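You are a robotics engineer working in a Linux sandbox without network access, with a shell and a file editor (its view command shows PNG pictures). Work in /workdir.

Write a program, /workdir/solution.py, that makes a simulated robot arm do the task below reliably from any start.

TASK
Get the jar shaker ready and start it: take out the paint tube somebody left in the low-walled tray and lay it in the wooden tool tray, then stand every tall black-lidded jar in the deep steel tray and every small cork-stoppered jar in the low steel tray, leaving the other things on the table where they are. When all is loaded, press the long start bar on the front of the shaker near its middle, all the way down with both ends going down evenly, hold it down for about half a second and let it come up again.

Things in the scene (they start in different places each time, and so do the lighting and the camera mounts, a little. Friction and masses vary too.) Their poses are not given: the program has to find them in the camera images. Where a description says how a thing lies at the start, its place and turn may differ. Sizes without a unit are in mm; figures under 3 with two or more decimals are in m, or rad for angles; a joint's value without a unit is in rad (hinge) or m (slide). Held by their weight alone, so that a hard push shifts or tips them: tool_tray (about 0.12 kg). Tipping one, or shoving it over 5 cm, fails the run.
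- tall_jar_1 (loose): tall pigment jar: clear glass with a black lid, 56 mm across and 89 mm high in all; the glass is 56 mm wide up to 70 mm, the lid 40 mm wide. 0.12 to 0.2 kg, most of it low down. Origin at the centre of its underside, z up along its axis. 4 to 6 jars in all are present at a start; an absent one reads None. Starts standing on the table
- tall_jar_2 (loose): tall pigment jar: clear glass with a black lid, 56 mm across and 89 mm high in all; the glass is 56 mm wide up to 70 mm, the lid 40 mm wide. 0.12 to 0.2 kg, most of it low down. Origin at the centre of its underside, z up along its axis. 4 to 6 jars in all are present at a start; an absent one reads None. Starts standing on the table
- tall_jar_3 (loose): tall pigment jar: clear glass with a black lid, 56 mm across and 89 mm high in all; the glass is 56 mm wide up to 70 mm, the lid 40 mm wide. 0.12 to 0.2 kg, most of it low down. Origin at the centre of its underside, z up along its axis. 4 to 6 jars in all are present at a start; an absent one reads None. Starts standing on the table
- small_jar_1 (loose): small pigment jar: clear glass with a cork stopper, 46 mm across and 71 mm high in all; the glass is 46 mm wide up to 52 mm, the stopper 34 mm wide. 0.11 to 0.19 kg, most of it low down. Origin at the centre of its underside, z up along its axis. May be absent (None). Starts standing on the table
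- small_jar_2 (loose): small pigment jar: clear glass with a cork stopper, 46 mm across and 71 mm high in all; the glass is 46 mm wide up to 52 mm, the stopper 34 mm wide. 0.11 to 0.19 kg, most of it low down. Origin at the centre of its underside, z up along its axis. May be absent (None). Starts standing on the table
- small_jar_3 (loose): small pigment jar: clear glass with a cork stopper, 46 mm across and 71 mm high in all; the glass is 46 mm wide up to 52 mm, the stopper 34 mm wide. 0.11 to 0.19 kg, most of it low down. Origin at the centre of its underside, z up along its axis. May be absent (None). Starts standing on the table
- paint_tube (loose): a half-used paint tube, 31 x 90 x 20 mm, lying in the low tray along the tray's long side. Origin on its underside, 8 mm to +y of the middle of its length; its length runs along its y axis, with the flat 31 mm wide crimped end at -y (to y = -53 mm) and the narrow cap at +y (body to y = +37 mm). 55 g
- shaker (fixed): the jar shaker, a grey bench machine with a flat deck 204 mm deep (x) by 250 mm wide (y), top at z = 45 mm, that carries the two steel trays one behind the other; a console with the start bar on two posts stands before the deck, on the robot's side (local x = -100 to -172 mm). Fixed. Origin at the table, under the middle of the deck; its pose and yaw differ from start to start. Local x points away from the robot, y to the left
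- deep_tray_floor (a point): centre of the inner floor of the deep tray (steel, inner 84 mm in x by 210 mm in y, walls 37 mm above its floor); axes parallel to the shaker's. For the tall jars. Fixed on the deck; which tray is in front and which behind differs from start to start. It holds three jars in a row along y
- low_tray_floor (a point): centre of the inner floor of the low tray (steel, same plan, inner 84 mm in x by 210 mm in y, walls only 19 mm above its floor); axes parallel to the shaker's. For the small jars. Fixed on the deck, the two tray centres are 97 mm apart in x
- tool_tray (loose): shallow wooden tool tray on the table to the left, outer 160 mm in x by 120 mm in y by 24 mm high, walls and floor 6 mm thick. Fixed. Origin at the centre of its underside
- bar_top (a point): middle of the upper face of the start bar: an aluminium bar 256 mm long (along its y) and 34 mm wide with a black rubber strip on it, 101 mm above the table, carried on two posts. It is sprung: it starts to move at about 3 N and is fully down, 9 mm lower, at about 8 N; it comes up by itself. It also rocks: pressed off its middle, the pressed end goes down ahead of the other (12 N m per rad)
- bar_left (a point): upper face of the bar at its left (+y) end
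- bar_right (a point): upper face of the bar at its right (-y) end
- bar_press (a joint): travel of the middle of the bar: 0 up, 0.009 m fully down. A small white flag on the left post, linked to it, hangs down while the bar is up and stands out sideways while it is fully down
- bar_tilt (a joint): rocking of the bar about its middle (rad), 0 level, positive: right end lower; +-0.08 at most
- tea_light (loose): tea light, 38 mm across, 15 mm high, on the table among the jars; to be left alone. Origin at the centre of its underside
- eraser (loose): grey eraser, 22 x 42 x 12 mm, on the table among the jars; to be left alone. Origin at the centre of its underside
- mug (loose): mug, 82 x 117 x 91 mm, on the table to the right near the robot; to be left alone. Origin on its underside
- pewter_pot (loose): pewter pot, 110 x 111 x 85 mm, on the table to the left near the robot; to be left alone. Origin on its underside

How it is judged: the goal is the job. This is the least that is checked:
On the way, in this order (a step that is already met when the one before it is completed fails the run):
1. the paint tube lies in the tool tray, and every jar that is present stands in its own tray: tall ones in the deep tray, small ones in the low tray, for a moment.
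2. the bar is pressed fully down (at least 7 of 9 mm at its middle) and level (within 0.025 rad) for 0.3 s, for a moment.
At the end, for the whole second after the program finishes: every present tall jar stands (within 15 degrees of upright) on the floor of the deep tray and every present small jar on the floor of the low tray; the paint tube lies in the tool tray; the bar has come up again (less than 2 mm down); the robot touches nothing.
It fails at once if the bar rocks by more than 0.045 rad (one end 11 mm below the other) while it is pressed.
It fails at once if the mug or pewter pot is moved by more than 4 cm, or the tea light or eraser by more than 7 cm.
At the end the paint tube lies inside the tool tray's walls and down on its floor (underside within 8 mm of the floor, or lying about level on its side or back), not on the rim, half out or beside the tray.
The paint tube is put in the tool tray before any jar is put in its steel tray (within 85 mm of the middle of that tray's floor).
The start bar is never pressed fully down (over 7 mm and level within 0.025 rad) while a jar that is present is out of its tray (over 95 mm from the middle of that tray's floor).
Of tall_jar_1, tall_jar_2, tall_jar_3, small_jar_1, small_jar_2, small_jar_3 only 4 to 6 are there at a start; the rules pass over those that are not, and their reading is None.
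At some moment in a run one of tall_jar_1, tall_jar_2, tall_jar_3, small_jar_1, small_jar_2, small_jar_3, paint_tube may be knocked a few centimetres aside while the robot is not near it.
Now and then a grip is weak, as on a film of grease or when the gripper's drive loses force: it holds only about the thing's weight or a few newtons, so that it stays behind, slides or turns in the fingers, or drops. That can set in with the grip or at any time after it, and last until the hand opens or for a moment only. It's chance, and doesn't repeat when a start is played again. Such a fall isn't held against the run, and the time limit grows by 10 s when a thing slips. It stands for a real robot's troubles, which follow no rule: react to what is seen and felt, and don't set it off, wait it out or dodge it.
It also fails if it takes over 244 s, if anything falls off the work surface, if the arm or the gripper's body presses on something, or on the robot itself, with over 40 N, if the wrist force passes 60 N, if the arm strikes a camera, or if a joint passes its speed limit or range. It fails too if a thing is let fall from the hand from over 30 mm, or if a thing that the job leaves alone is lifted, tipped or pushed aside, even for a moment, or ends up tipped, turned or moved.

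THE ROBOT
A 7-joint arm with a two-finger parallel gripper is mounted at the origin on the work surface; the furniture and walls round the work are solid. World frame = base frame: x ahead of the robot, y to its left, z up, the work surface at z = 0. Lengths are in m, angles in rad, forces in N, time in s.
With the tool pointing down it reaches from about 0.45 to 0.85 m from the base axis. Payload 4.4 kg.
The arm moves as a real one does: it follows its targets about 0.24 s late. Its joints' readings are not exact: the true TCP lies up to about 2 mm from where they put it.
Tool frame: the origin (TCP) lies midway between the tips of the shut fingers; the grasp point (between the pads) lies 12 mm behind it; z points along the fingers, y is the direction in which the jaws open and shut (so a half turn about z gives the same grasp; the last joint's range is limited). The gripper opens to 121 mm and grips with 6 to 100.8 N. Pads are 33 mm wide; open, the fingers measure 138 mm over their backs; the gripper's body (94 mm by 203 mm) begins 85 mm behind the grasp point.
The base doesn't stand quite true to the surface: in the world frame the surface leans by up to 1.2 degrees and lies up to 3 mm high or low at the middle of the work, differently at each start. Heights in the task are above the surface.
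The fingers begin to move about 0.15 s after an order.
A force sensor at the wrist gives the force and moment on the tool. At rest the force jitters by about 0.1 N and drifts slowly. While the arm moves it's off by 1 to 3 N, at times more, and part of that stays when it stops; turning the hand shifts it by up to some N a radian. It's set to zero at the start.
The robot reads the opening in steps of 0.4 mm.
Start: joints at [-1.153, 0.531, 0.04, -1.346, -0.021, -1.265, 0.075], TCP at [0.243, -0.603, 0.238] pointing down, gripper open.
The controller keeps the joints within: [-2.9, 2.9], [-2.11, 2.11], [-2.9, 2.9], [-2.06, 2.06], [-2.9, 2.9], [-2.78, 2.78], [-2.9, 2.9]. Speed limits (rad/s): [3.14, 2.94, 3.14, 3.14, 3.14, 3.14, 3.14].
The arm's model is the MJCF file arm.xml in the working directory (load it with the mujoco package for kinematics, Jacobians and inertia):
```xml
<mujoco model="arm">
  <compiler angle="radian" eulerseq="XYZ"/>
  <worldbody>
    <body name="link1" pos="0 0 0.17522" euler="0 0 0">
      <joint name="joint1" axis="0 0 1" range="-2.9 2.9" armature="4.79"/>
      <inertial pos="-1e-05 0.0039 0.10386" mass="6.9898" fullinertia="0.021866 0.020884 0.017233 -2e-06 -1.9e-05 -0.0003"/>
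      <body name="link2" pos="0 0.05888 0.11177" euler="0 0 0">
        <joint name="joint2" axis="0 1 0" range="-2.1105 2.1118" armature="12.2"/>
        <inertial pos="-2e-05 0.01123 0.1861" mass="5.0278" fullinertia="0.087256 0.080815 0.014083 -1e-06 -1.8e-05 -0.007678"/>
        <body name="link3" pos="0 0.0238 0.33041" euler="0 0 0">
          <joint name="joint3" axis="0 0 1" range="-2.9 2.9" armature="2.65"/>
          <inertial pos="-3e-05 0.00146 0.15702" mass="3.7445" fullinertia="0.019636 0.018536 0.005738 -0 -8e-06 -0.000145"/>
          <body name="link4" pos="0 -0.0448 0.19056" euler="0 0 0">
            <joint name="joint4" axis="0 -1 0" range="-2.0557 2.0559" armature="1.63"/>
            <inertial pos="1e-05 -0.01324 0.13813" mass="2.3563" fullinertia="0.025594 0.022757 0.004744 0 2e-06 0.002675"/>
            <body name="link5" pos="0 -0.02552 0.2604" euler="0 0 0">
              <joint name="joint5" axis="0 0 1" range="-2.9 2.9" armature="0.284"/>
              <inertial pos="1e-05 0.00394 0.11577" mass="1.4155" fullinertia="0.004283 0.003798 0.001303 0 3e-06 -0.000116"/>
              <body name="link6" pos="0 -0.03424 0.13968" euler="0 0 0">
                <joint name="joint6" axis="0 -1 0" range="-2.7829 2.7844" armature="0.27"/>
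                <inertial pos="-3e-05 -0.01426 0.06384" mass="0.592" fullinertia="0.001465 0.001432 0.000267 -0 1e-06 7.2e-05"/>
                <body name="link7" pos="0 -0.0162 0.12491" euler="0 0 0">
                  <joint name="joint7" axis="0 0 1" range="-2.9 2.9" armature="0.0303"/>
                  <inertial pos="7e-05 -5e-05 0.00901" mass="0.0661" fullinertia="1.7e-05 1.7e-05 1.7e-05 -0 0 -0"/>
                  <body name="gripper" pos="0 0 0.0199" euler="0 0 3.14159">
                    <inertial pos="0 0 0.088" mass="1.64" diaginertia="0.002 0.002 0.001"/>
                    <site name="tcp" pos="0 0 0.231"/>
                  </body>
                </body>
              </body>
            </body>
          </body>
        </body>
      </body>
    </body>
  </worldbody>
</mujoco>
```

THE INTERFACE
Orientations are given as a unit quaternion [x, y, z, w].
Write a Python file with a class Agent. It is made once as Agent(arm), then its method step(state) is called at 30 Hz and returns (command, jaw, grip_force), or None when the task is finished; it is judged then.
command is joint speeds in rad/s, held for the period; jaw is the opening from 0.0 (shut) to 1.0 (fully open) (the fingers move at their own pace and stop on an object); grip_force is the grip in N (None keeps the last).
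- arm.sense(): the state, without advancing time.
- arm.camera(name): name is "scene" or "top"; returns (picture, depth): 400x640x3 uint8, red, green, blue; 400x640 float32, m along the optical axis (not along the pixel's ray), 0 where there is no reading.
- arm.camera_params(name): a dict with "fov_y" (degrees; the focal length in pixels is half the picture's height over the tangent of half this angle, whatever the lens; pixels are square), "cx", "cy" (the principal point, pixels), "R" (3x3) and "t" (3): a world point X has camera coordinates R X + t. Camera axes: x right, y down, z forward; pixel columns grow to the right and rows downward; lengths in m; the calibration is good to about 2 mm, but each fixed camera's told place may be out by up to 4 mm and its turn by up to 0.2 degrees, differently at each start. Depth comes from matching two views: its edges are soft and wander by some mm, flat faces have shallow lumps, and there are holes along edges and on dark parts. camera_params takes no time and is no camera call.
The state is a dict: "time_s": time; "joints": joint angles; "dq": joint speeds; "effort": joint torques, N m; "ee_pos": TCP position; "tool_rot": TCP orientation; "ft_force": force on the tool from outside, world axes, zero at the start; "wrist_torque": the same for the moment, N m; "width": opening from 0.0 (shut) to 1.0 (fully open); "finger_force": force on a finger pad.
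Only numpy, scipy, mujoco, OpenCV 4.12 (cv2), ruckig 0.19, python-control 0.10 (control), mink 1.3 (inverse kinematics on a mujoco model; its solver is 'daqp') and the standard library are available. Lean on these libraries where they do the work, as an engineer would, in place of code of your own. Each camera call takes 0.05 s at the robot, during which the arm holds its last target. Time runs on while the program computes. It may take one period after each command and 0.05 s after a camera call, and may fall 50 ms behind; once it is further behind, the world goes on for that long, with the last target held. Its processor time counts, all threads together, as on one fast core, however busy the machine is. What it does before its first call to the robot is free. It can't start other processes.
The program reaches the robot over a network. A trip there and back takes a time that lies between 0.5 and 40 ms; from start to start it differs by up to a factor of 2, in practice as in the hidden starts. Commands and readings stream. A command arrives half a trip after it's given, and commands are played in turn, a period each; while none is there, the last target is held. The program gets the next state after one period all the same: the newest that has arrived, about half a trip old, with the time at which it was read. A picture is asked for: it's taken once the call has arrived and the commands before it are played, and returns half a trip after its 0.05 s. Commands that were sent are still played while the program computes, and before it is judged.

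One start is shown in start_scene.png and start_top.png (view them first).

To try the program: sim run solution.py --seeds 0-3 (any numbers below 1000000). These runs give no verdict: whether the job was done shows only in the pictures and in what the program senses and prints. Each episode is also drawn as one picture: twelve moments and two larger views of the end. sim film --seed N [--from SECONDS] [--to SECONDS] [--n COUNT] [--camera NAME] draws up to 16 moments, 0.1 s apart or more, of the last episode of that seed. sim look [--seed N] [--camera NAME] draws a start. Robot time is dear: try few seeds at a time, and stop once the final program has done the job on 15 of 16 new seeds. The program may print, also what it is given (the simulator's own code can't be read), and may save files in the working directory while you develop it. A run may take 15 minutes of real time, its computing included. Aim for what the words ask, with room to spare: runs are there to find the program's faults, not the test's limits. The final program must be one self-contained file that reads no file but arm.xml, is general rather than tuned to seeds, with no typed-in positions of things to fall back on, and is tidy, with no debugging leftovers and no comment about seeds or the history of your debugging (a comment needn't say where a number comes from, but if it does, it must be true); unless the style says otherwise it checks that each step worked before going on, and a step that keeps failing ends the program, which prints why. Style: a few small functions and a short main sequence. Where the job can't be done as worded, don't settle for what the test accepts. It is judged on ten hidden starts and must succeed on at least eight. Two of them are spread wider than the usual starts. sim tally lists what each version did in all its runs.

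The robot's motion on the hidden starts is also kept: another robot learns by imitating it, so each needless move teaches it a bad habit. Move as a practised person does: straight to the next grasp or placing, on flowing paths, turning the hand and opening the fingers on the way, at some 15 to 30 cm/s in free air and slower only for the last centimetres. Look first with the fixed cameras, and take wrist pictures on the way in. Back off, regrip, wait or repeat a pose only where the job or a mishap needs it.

View /workdir/start_scene.png

View /workdir/start_top.png

```bash
cd /workdir; ls -la; cat arm.xml | head -5; sim --help; sim run --help; sim look --help; sim film --help; nproc; python -V
```

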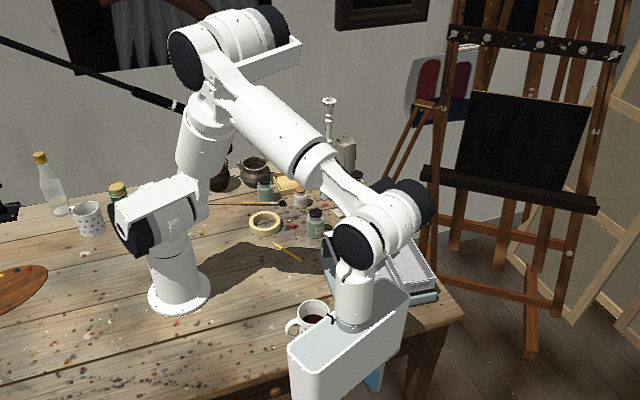

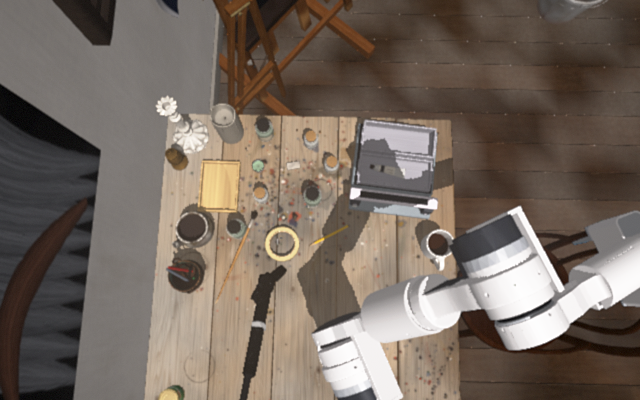

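```text
total 840
drwxr-xr-x  3 agent agent   4096 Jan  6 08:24 .
drwxr-xr-x 23 root  root    4096 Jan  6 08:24 ..
-rw-r--r--  1 agent agent   2417 Jan  1  1970 arm.xml
drwxr-xr-x  2 agent agent   4096 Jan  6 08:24 pics
-rw-r--r--  1 agent agent 481297 Jan  1  1970 start_scene.png
-rw-r--r--  1 agent agent 357169 Jan  1  1970 start_top.png
<mujoco model="arm">
  <compiler angle="radian" eulerseq="XYZ"/>
  <worldbody>
    <body name="link1" pos="0 0 0.17522" euler="0 0 0">
      <joint name="joint1" axis="0 0 1" range="-2.9 2.9" armature="4.79"/>
usage: sim [-h] {run,look,film,tally} ...

positional arguments:
  {run,look,film,tally}

options:
  -h, --help            show this help message and exit
usage: sim run [-h] [--seeds SEEDS] [--film] program

positional arguments:
  program

options:
  -h, --help     show this help message and exit
  --seeds SEEDS
  --film
usage: sim look [-h] [--seed SEED] [--camera CAMERA]

options:
  -h, --help       show this help message and exit
  --seed SEED
  --camera CAMERA
usage: sim film [-h] [--seed SEED] [--from START] [--to STOP] [--n N]
                [--camera CAMERA]

options:
  -h, --help       show this help message and exit
  --seed SEED
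  --from START
  --to STOP
  --n N
  --camera CAMERA
4
Python 3.13.15
```

```bash
cd /workdir; mkdir -p data; cat > grab.py <<'E'
import numpy as np, pickle, time, os
class Agent:
    def __init__(s, arm):
        s.arm=arm
    def step(s, st):
        d={'st':st}
        for n in ('top','scene'):
            d[n]=[s.arm.camera(n) for _ in range(3)]
            d[n+'_p']=s.arm.camera_params(n)
        k=len(os.listdir('data'))
        pickle.dump(d,open(f'data/g{k}.pkl','wb'))
        print(k,st,d['top_p'],d['scene_p'])
        return None
E
sim run grab.py --seeds 0; ls data pics
```

```text
seed 0: ran (1.64 s)
  peaks (forces smoothed over 0.04 s; joint_speed as a share of its limit): {'wrist_N': 0.03, 'joint_speed': 0.0}
  printed:
    0 {'time_s': 0.0, 'joints': array([-1.15269446,  0.53187556,  0.04037179, -1.34582836, -0.02126623,
           -1.26502148,  0.07540363]), 'dq': array([-0.00258377, -0.00103657, -0.00191907, -0.00036959,  0.00106762,
            0.00511947,  0.00044058]), 'effort': array([-3.04747905e-01, -4.58684224e+01, -2.19346553e+00,  1.82940870e+01,
           -1.08134535e+00,  4.16167001e-02,  4.64433270e-02]), 'ee_pos': array([ 0.24347872, -0.60262712,  0.23802483]), 'tool_rot': array([ 8.29021463e-01, -5.59216665e-01, -2.60137330e-04, -2.60707576e-04]), 'ft_force': array([0., 0., 0.]), 'wrist_torque': array([-0.00448017, -0.00289794, -0.00673888]), 'finger_force': 0.0, 'width': 0.9985634081902246} {'fov_y': 44.773171122262426, 'cx': 318.4394937709199, 'cy': 198.32771121263266, 'R': array([[ 0.00400021, -0.99995456, -0.0086532 ],
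           [-0.98214881, -0.00230131, -0.18809154],
           [ 0.18806308,  0.00925114, -0.98211338]]), 't': array([0.11885791, 0.46008254, 1.43059952])} {'fov_y': 45.430843773702605, 'cx': 315.7865328628864, 'cy': 207.37147885446393, 'R': array([[ 0.94118611, -0.33667415, -0.02862199],
           [-0.23096006, -0.57919539, -0.78178651],
           [ 0.24662959,  0.74241715, -0.62288894]]), 't': array([-0.36628568,  0.22206092,  1.35786926])}
1 run
data:
g0.pkl

pics:
```

```bash
cd /workdir; sim run grab.py --seeds 1-11 | grep -E "^seed|^    [0-9]+ " | cut -c1-40; cat > v.py <<'E'
import numpy as np, pickle, cv2, sys
def cloud(dep,p):
    f=200/np.tan(np.radians(p['fov_y'])/2)
    v,u=np.mgrid[:400,:640]
    X=np.stack([(u-p['cx'])/f*dep,(v-p['cy'])/f*dep,dep],-1)
    return (X-p['t'])@p['R']
if __name__=='__main__':
  ims=[]
  for k in range(12):
    d=pickle.load(open(f'data/g{k}.pkl','rb'))
    im=d['top'][0][0][90:290,140:480,::-1]
    ims.append(cv2.resize(im,None,fx=2,fy=2,interpolation=cv2.INTER_CUBIC))
  for j in range(2):
    cv2.imwrite(f'pics/all{j}.png',np.vstack([np.hstack(ims[6*j+i:6*j+i+2]) for i in (0,2,4)]))
E
python v.py; ls -R pics data
```

View /workdir/pics/all0.png

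View /workdir/pics/all1.png

```text
seed 1: ran (1.63 s)
    1 {'time_s': 0.0, 'joints': array([-
seed 2: ran (1.63 s)
    3 {'time_s': 0.0, 'joints': array([-
seed 3: ran (1.64 s)
    2 {'time_s': 0.0, 'joints': array([-
seed 4: ran (1.64 s)
    4 {'time_s': 0.0, 'joints': array([-
seed 5: ran (1.64 s)
    5 {'time_s': 0.0, 'joints': array([-
seed 6: ran (1.64 s)
    6 {'time_s': 0.0, 'joints': array([-
seed 7: ran (1.64 s)
    7 {'time_s': 0.0, 'joints': array([-
seed 8: ran (1.65 s)
    8 {'time_s': 0.0, 'joints': array([-
seed 9: ran (1.62 s)
    9 {'time_s': 0.0, 'joints': array([-
seed 10: ran (1.63 s)
    10 {'time_s': 0.0, 'joints': array([
seed 11: ran (1.64 s)
    11 {'time_s': 0.0, 'joints': array([
data:
g0.pkl
g1.pkl
g10.pkl
g11.pkl
g2.pkl
g3.pkl
g4.pkl
g5.pkl
g6.pkl
g7.pkl
g8.pkl
g9.pkl

pics:
all0.png
all1.png
```

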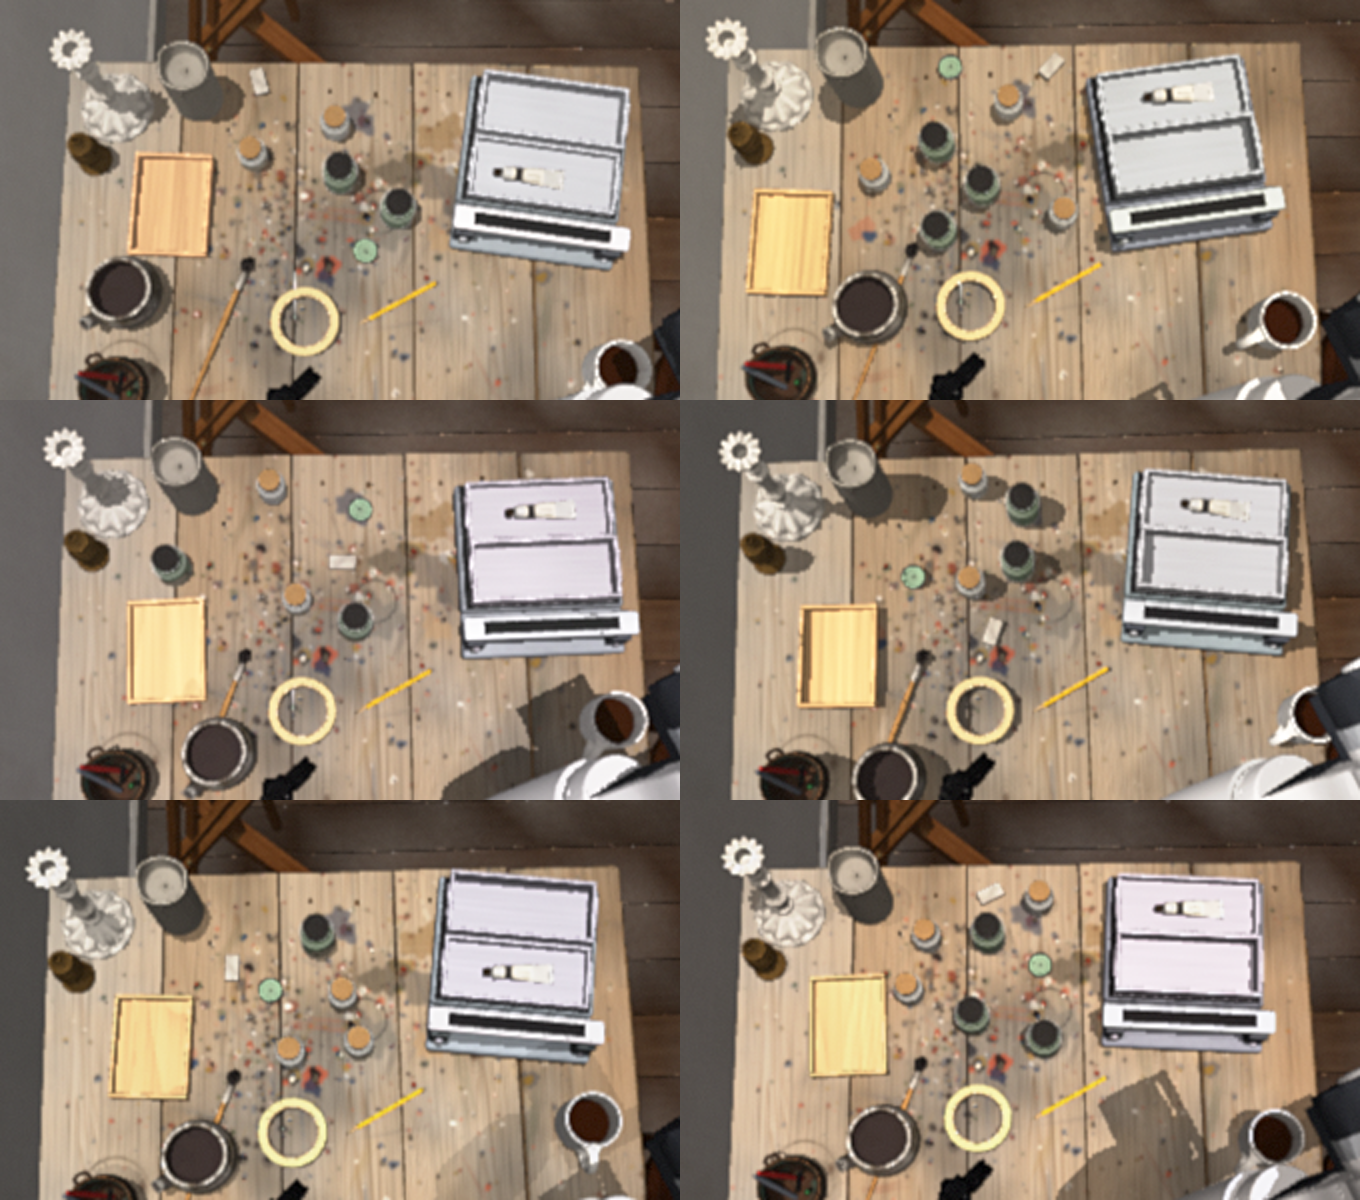

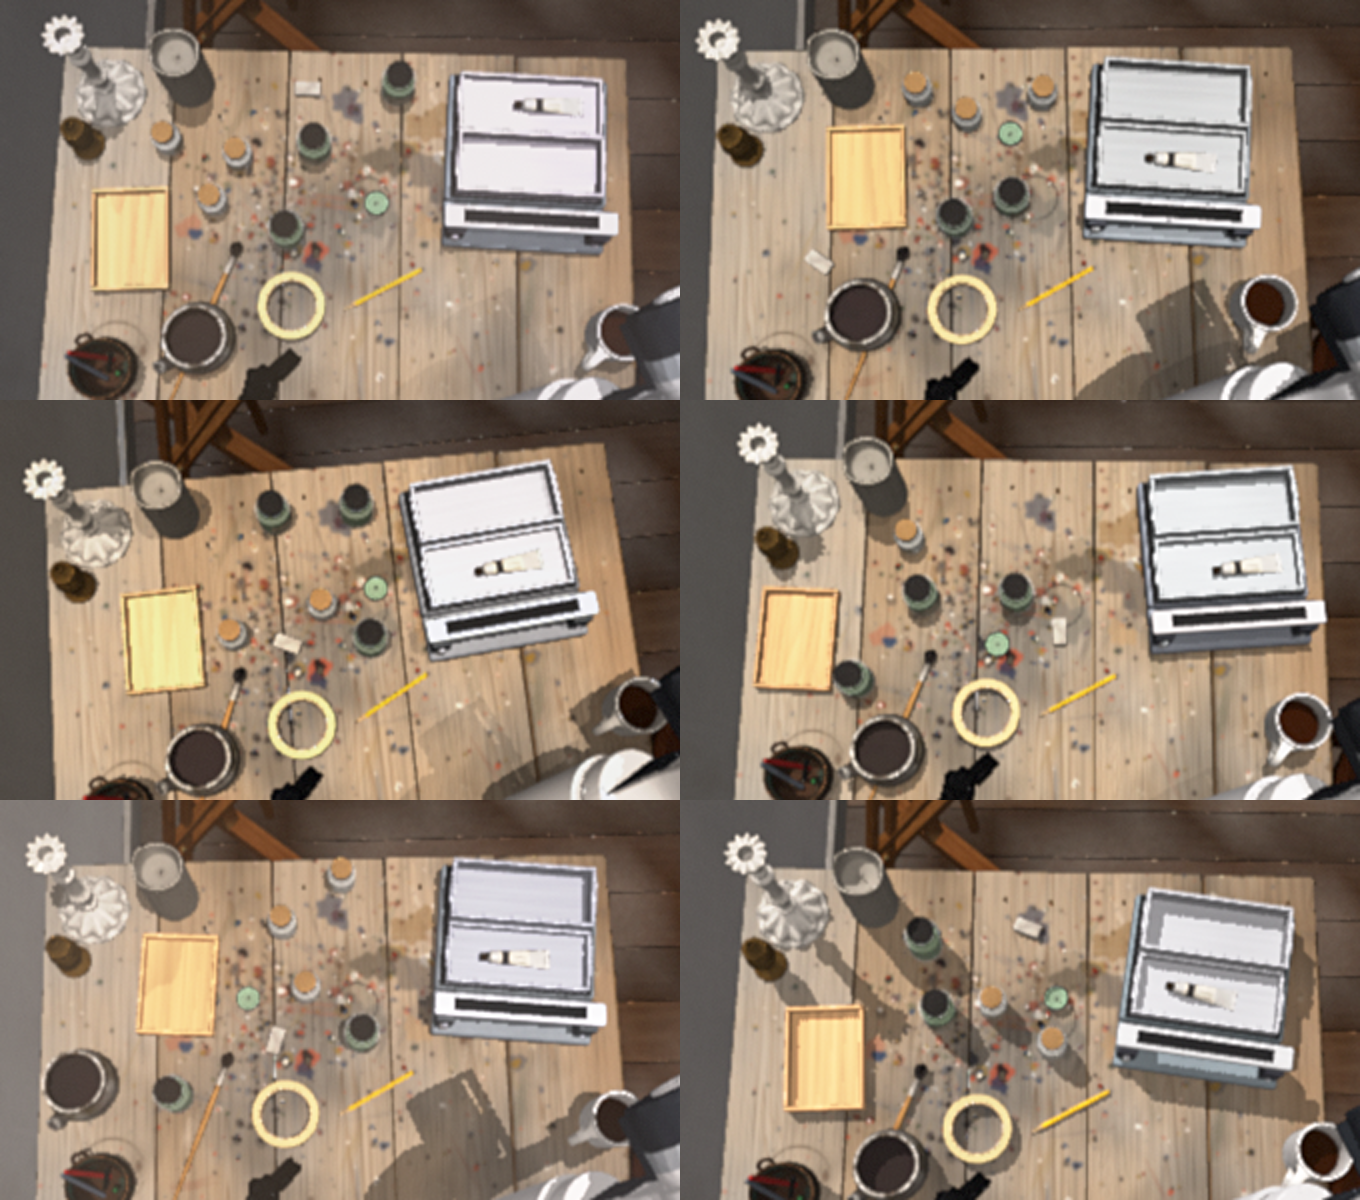

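```bash
cd /workdir; cat > v2.py <<'E'
from v import *
import matplotlib; matplotlib.use('Agg')
import matplotlib.pyplot as plt
d=pickle.load(open(f'data/g{sys.argv[1]}.pkl','rb'))
fig,ax=plt.subplots(2,1,figsize=(14,15))
P=cloud(d['top'][0][1],d['top_p']); z=P[...,2]; z[d['top'][0][1]==0]=np.nan
m=ax[0].imshow(z[100:290,150:480],vmin=-.01,vmax=.12,cmap='turbo');plt.colorbar(m)
ax[1].imshow(d['top'][0][0][100:290,150:480])
plt.tight_layout();plt.savefig('pics/h.png')
for i in (1,2):
  e=(d['top'][i][1]-d['top'][0][1])[130:260,180:440]; print(np.percentile(np.abs(e),[50,90,99]))
E
python v2.py 1
```

View /workdir/pics/h.png

```text
[0.00405091 0.01106517 1.49769301]
[0.00404042 0.01127427 1.49851731]
```

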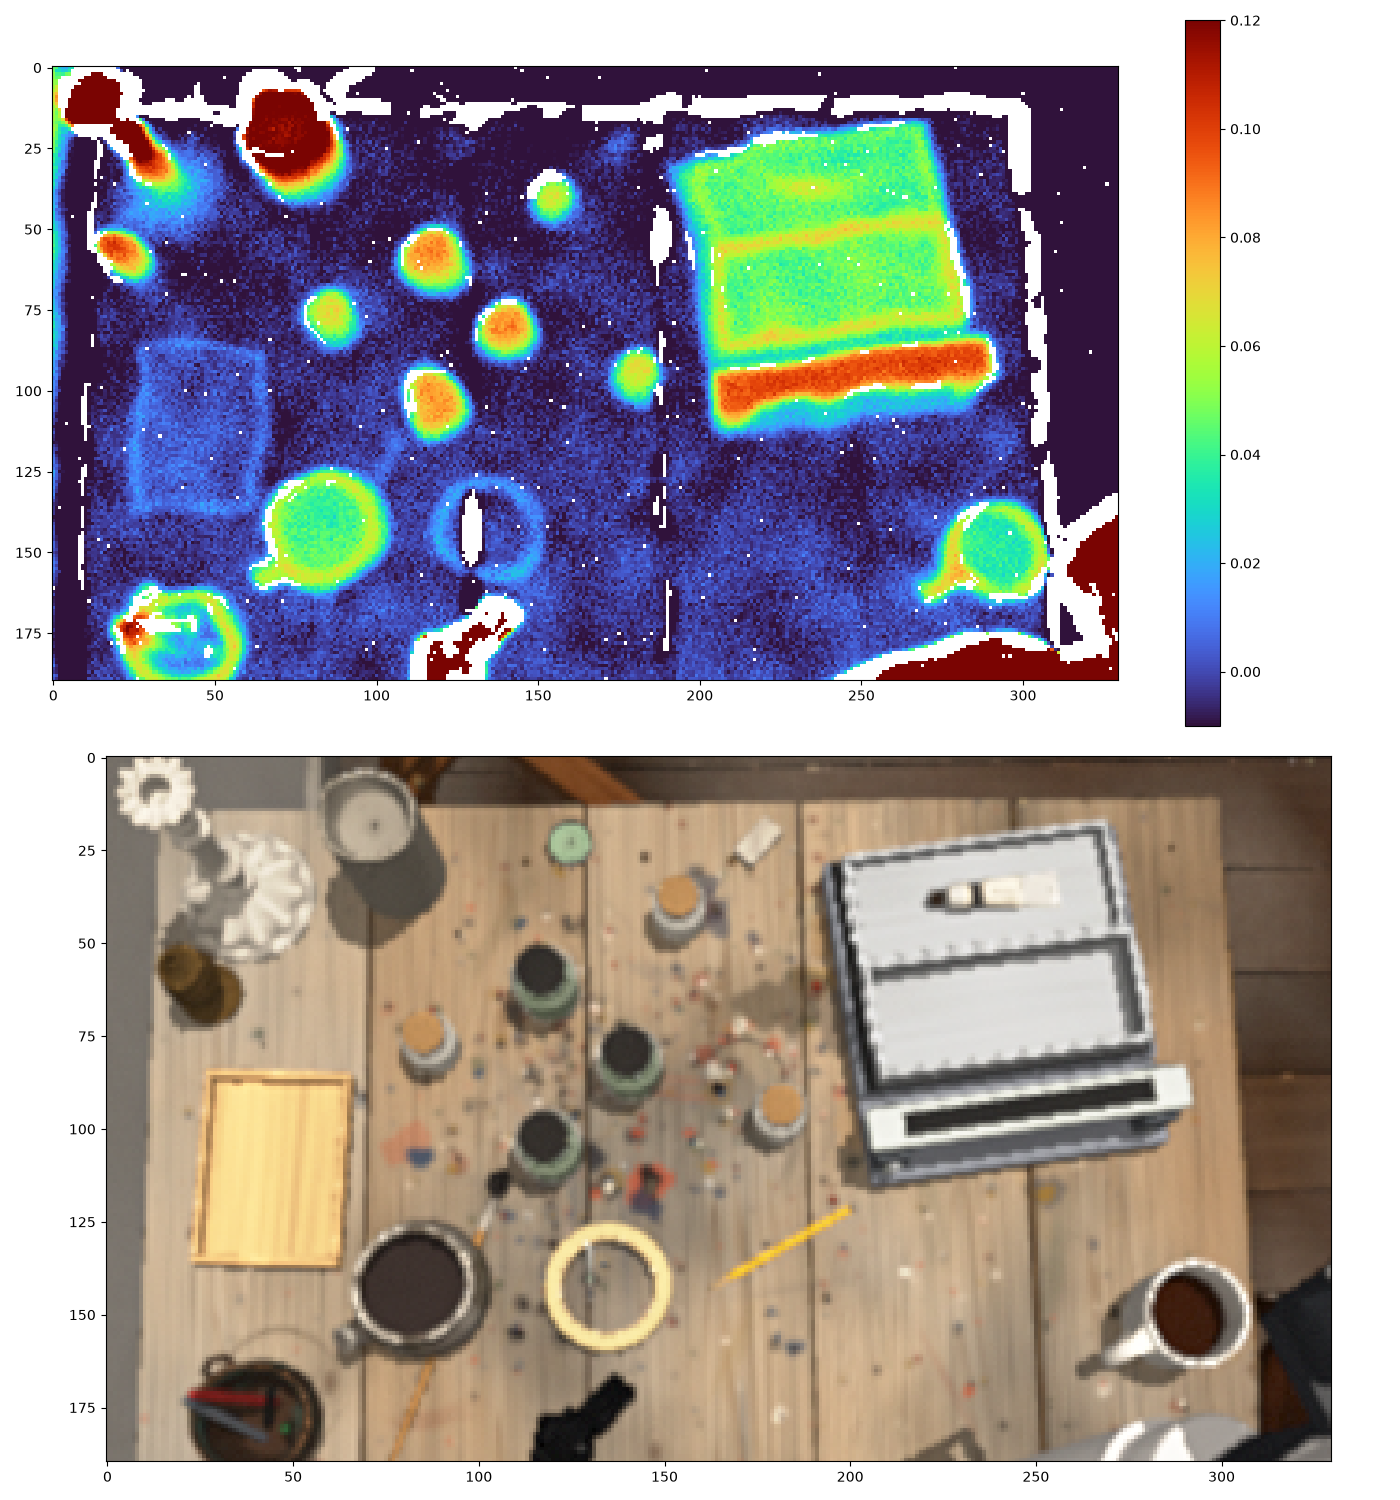

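```bash
cd /workdir; cat > v3.py <<'E'
from v import *
import matplotlib; matplotlib.use('Agg')
import matplotlib.pyplot as plt
for k in range(12):
  d=pickle.load(open(f'data/g{k}.pkl','rb'))
  print(k,[np.round(-d[n+'_p']['R'].T@d[n+'_p']['t'],3) for n in('top','scene')],d['st']['ee_pos'].round(3),d['st']['joints'].round(2))
d=pickle.load(open(f'data/g{sys.argv[1]}.pkl','rb'))
fig,ax=plt.subplots(2,2,figsize=(18,16));ax=ax.ravel()
Ps=[];Cs=[]
for n in('top','scene'):
  P=cloud(d[n][0][1],d[n+'_p']);m=(d[n][0][1]>0)&(P[...,2]>-.05)&(abs(P[...,1])<.9)&(P[...,0]<1.2)&(P[...,0]>-.3)
  Ps.append(P[m]);Cs.append(d[n][0][0][m]/255)
P=np.vstack(Ps);C=np.vstack(Cs);o=np.argsort(P[:,2]);P=P[o];C=C[o]
ax[0].scatter(-P[:,1],P[:,0],c=C,s=2)
m=ax[1].scatter(-P[:,1],P[:,0],c=P[:,2],s=2,cmap='turbo',vmin=0,vmax=.6);plt.colorbar(m)
ax[2].scatter(-P[:,1],P[:,2],c=C*.8,s=1);ax[3].scatter(P[:,0],P[:,2],c=C*.8,s=1)
for a in ax:a.set_aspect('equal');a.grid()
plt.tight_layout();plt.savefig('pics/h.png',dpi=90)
cv2.imwrite('pics/s.png',cv2.resize(d['scene'][0][0][...,::-1],None,fx=2,fy=2,interpolation=cv2.INTER_CUBIC))
E
python v3.py 7
```

View /workdir/pics/h.png

View /workdir/pics/s.png

```text
0 [array([0.182, 0.107, 1.493]), array([ 0.061, -1.003,  1.009])] [ 0.243 -0.603  0.238] [-1.15  0.53  0.04 -1.35 -0.02 -1.27  0.08]
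1 [array([0.209, 0.113, 1.491]), array([ 0.093, -0.973,  1.03 ])] [ 0.243 -0.602  0.238] [-1.15  0.53  0.04 -1.35 -0.02 -1.27  0.08]
2 [array([0.154, 0.096, 1.501]), array([ 0.045, -0.988,  1.017])] [ 0.244 -0.603  0.238] [-1.15  0.53  0.04 -1.35 -0.02 -1.27  0.08]
3 [array([0.163, 0.084, 1.512]), array([ 0.053, -1.008,  1.012])] [ 0.244 -0.603  0.238] [-1.15  0.53  0.04 -1.35 -0.02 -1.27  0.08]
4 [array([0.203, 0.116, 1.49 ]), array([ 0.085, -0.967,  1.054])] [ 0.243 -0.603  0.238] [-1.15  0.53  0.04 -1.35 -0.02 -1.27  0.08]
5 [array([0.16 , 0.085, 1.513]), array([ 0.067, -0.982,  1.001])] [ 0.243 -0.602  0.238] [-1.15  0.53  0.04 -1.35 -0.02 -1.27  0.08]
6 [array([0.19 , 0.086, 1.519]), array([ 0.093, -0.969,  1.048])] [ 0.243 -0.602  0.238] [-1.15  0.53  0.04 -1.35 -0.02 -1.27  0.08]
7 [array([0.172, 0.098, 1.482]), array([ 0.038, -1.003,  0.996])] [ 0.243 -0.602  0.238] [-1.15  0.53  0.04 -1.35 -0.02 -1.27  0.08]
8 [array([0.169, 0.121, 1.505]), array([ 0.052, -0.972,  1.044])] [ 0.243 -0.603  0.238] [-1.15  0.53  0.04 -1.35 -0.02 -1.27  0.08]
9 [array([0.176, 0.116, 1.513]), array([ 0.072, -0.953,  1.032])] [ 0.243 -0.602  0.238] [-1.15  0.53  0.04 -1.35 -0.02 -1.27  0.08]
10 [array([0.193, 0.097, 1.522]), array([ 0.061, -0.98 ,  1.016])] [ 0.243 -0.603  0.238] [-1.15  0.53  0.04 -1.35 -0.02 -1.27  0.08]
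11 [array([0.15 , 0.119, 1.479]), array([ 0.04 , -0.961,  1.042])] [ 0.243 -0.603  0.238] [-1.15  0.53  0.04 -1.35 -0.02 -1.26  0.08]
```

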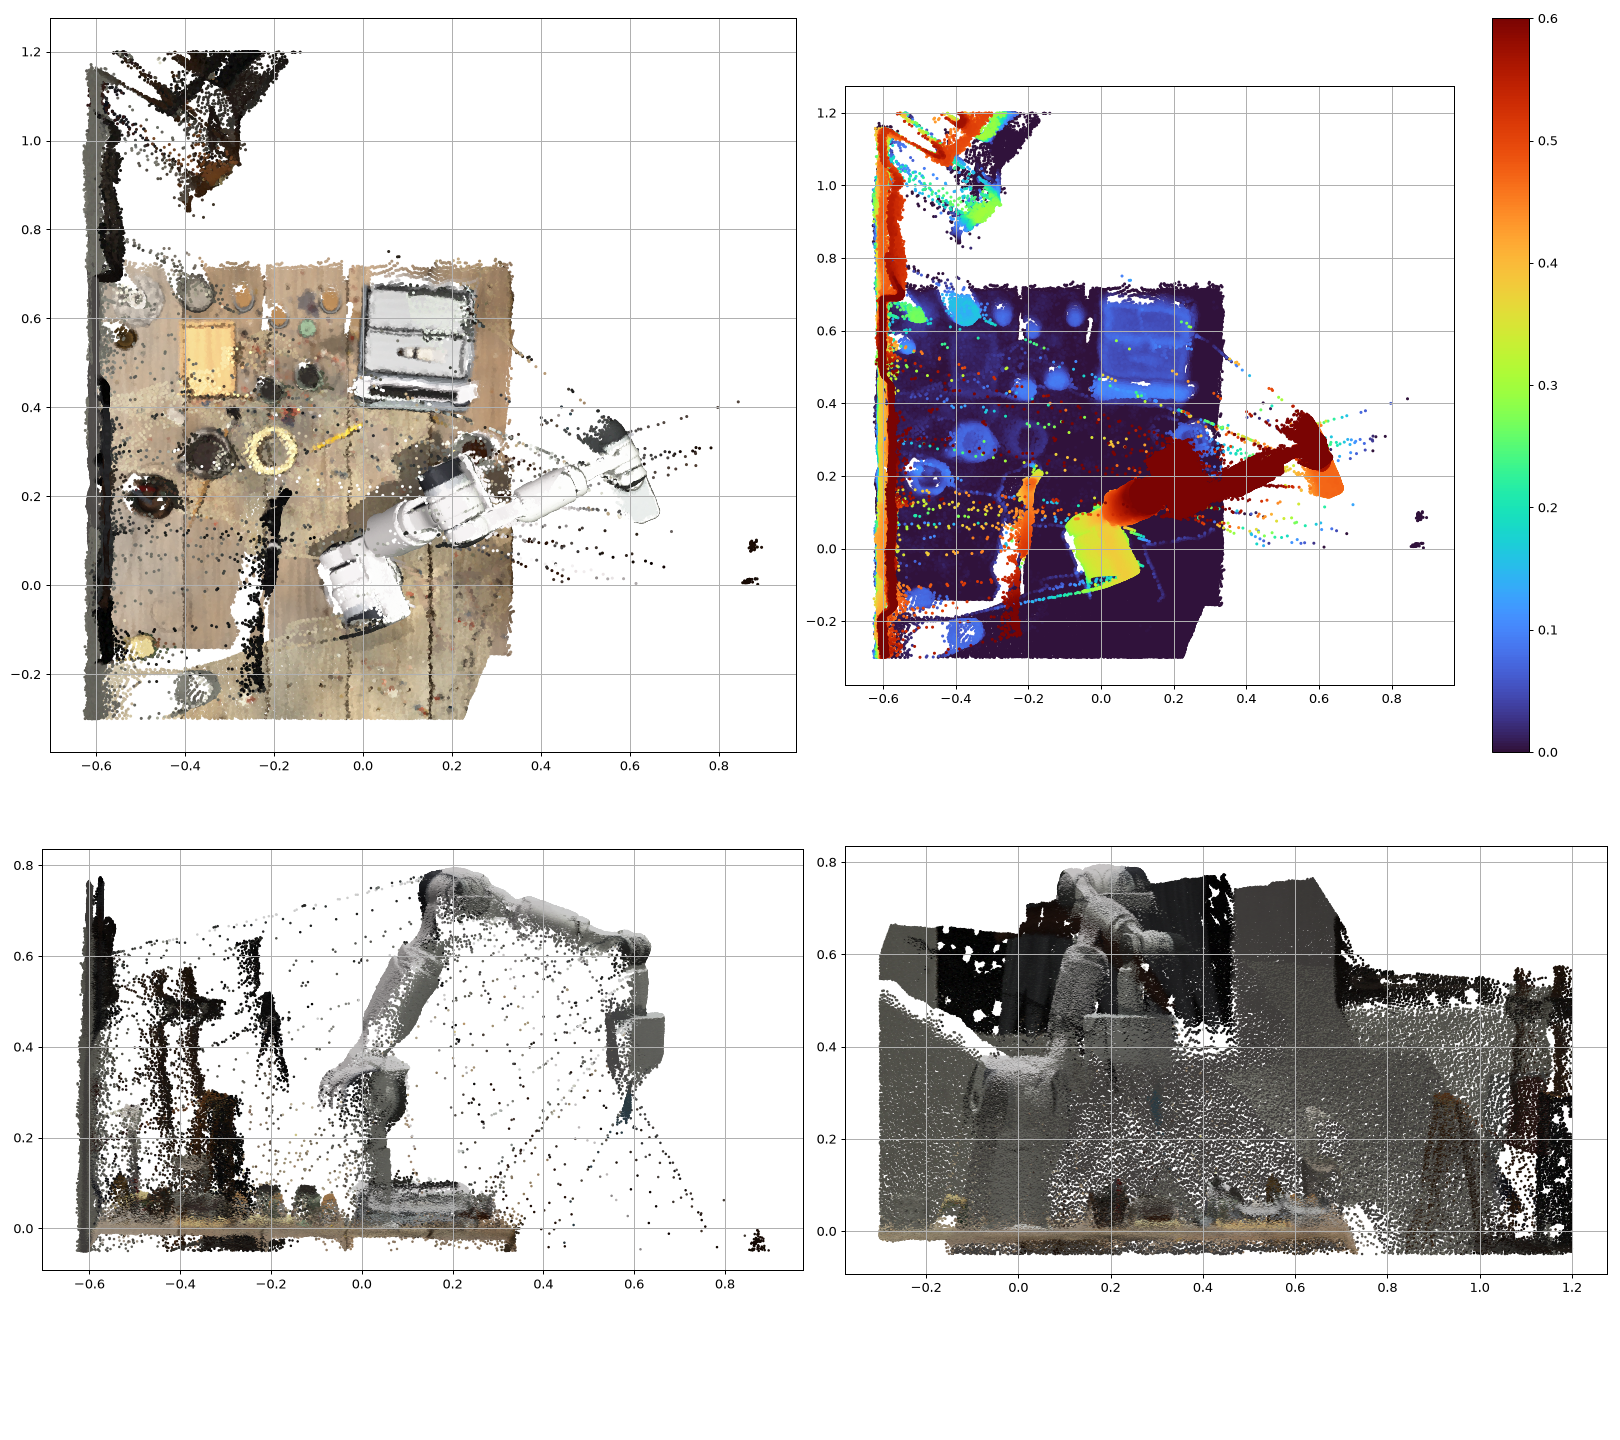

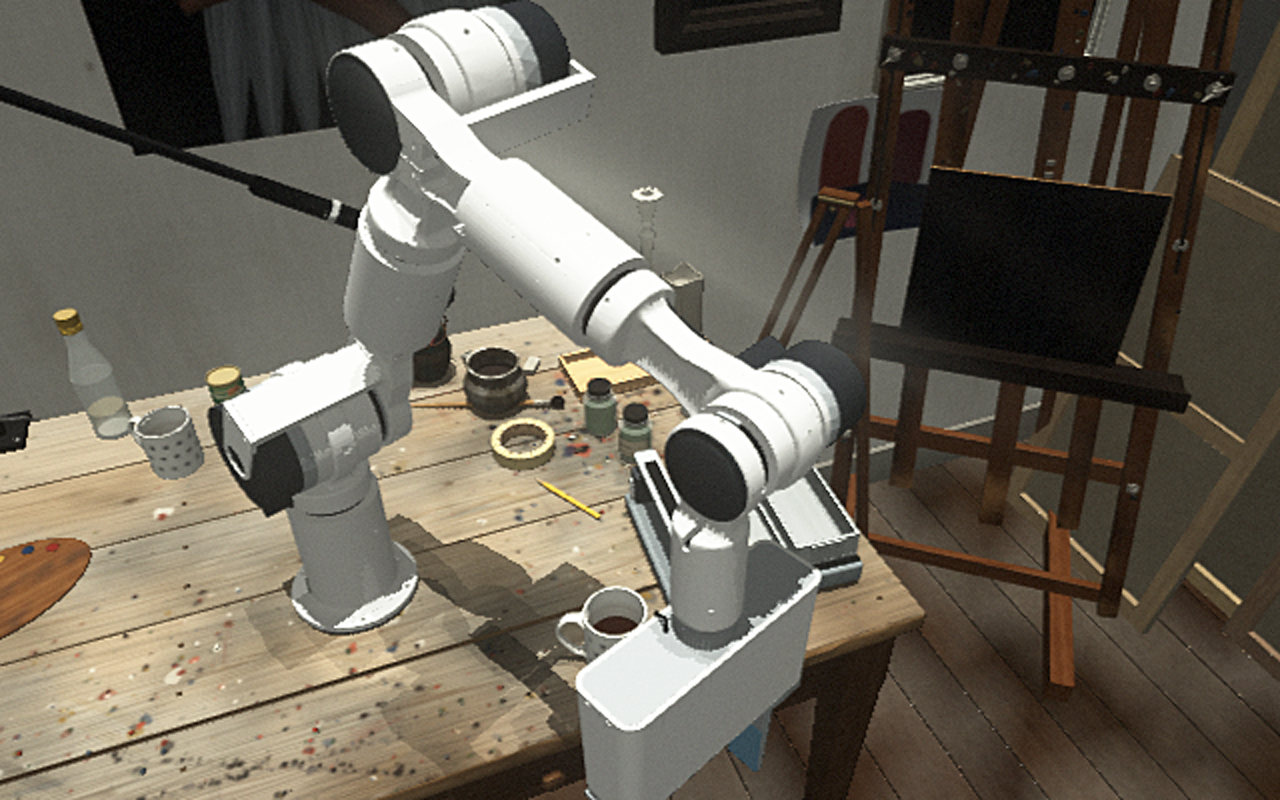

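```bash
cd /workdir; cat > v4.py <<'E'
from v import *
from scipy.optimize import least_squares
def plane(P,dep):
    m=(dep>0)&(abs(P[...,2])<.025)&(P[...,0]>.1)&(P[...,0]<.7)&(P[...,1]>-.3)&(P[...,1]<.5)
    Q=P[m];A=np.c_[Q[:,:2],np.ones(len(Q))];k=np.ones(len(Q),bool)
    for t in(.012,.008,.007,.007):
        c=np.linalg.lstsq(A[k],Q[k,2],rcond=None)[0];k=abs(A@c-Q[:,2])<t
    return c
def rect(im,p,c,ctr,yaw,h,size,res):
    a,b=np.meshgrid((size[0]/2-np.arange(0,size[0],res)),(size[1]/2-np.arange(0,size[1],res)),indexing='ij')
    x=ctr[0]+a*np.cos(yaw)-b*np.sin(yaw);y=ctr[1]+a*np.sin(yaw)+b*np.cos(yaw)
    X=np.stack([x-c[0]*h,y-c[1]*h,c[0]*x+c[1]*y+c[2]+h],-1)@p['R'].T+p['t']
    f=200/np.tan(np.radians(p['fov_y'])/2)
    return cv2.remap(im,(X[...,0]/X[...,2]*f+p['cx']).astype('f4'),(X[...,1]/X[...,2]*f+p['cy']).astype('f4'),cv2.INTER_CUBIC),x,y
ims=[];H=[[],[]];I=[[],[]];B=[]
for k in range(12):
    d=pickle.load(open(f'data/g{k}.pkl','rb'));im,dep=d['top'][0];p=d['top_p'];P=cloud(dep,p);c=plane(P,dep)
    c2=plane(cloud(d['scene'][0][1],d['scene_p']),d['scene'][0][1])
    h=(P[...,2]-P[...,:2]@c[:2]-c[2]).astype('f4');h[dep==0]=np.nan
    r,x,y=rect(im,p,c,(.5,-.1),0,.101,(.4,.5),.001);hh=rect(np.nan_to_num(h),p,c,(.5,-.1),0,.101,(.4,.5),.001)[0]
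    g=r.max(2);m=((g<90)&(hh>.08)).astype('u1');n,l,s,_=cv2.connectedComponentsWithStats(m);j=1+np.argmax(s[1:,4]);m=l==j
    Q=np.c_[x[m],y[m]];ctr=Q.mean(0);w,v=np.linalg.eigh(np.cov(Q.T));e=v[:,0]*np.sign(v[0,0]);yaw=np.arctan2(e[1],e[0])
    print(k,c.round(4),c2.round(4),ctr.round(3),round(yaw,3),np.sqrt(12*w).round(4),np.nanmedian(hh[m]).round(4))
    o=ctr+.1*e
    low=int(k in(1,2,3,5,6))
    I[low].append(rect(im,p,c,o,yaw,[.085,.067][low],(.3,.3),.0005)[0]);H[low].append(rect(h,p,c,o,yaw,.06,(.3,.3),.0005)[0])
    B.append(rect(im,p,c,o,yaw,.101,(.3,.3),.0005)[0])
    ims.append(rect(im,p,c,ctr+e*(.088+.097*low),yaw,.06,(.11,.23),.0005)[0])
cv2.imwrite('pics/t.png',np.vstack([np.hstack(ims[i:i+3]) for i in (0,3,6,9)])[...,::-1])
import matplotlib; matplotlib.use('Agg')
import matplotlib.pyplot as plt
fig,ax=plt.subplots(2,3,figsize=(20,13));ex=(.15,-.15,-.05,.25)
for i in(0,1):
    ax[i,0].imshow(np.mean(I[i],0).astype('u1'),extent=ex);ax[i,1].imshow(np.nanmean(H[i],0),extent=ex,cmap='turbo',vmin=0,vmax=.11)
    ax[1,2].plot(np.linspace(.25,-.05,600),np.nanmean(np.array(H[i])[:,:,130:180],(0,2)))
ax[0,2].imshow(np.mean(B,0).astype('u1'),extent=ex);ax[1,2].grid()
plt.tight_layout();plt.savefig('pics/h.png',dpi=90)
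E
python v4.py 2>/dev/null
```

View /workdir/pics/h.png

View /workdir/pics/t.png

```text
0 [0.0001 0.0133 0.0033] [-0.      0.0117  0.0024] [ 0.435 -0.147] -0.139 [0.0139 0.1963] 0.1005
1 [-0.0166  0.0019  0.0019] [-0.0161  0.0018  0.0087] [ 0.427 -0.131] 0.126 [0.0145 0.1943] 0.1035
2 [ 0.0151  0.0069 -0.0094] [ 0.024   0.0098 -0.0192] [ 0.415 -0.175] 0.026 [0.0137 0.1952] 0.1039
3 [ 0.0065  0.0184 -0.0034] [ 0.005   0.02   -0.0037] [ 0.425 -0.146] -0.114 [0.0144 0.195 ] 0.1021
4 [-0.014   0.0004 -0.004 ] [-0.0061 -0.0037  0.0042] [ 0.438 -0.133] -0.12 [0.0145 0.1975] 0.1035
5 [-0.0003  0.019  -0.006 ] [ 0.0002  0.0153 -0.002 ] [ 0.435 -0.121] -0.059 [0.0144 0.1937] 0.101
6 [-0.014   0.003   0.0155] [-0.0103  0.0046  0.0145] [ 0.429 -0.157] -0.032 [0.0132 0.1944] 0.1022
7 [ 0.017   0.0181 -0.0103] [ 0.0122  0.0213 -0.0065] [ 0.435 -0.11 ] -0.077 [0.0146 0.2012] 0.0997
8 [-0.004   0.0006 -0.009 ] [-0.0061 -0.0046 -0.0016] [ 0.423 -0.13 ] 0.08 [0.0145 0.1968] 0.102
9 [-0.01   -0.0066 -0.002 ] [-0.0105 -0.0061  0.0001] [ 0.445 -0.177] 0.075 [0.0138 0.1969] 0.1007
10 [-0.0109  0.0125  0.0026] [-0.0087  0.0103  0.0023] [ 0.442 -0.155] -0.099 [0.0134 0.195 ] 0.1018
11 [ 0.0038 -0.0055 -0.0027] [ 0.0121 -0.005  -0.0068] [ 0.411 -0.133] -0.132 [0.0144 0.1942] 0.1034
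```

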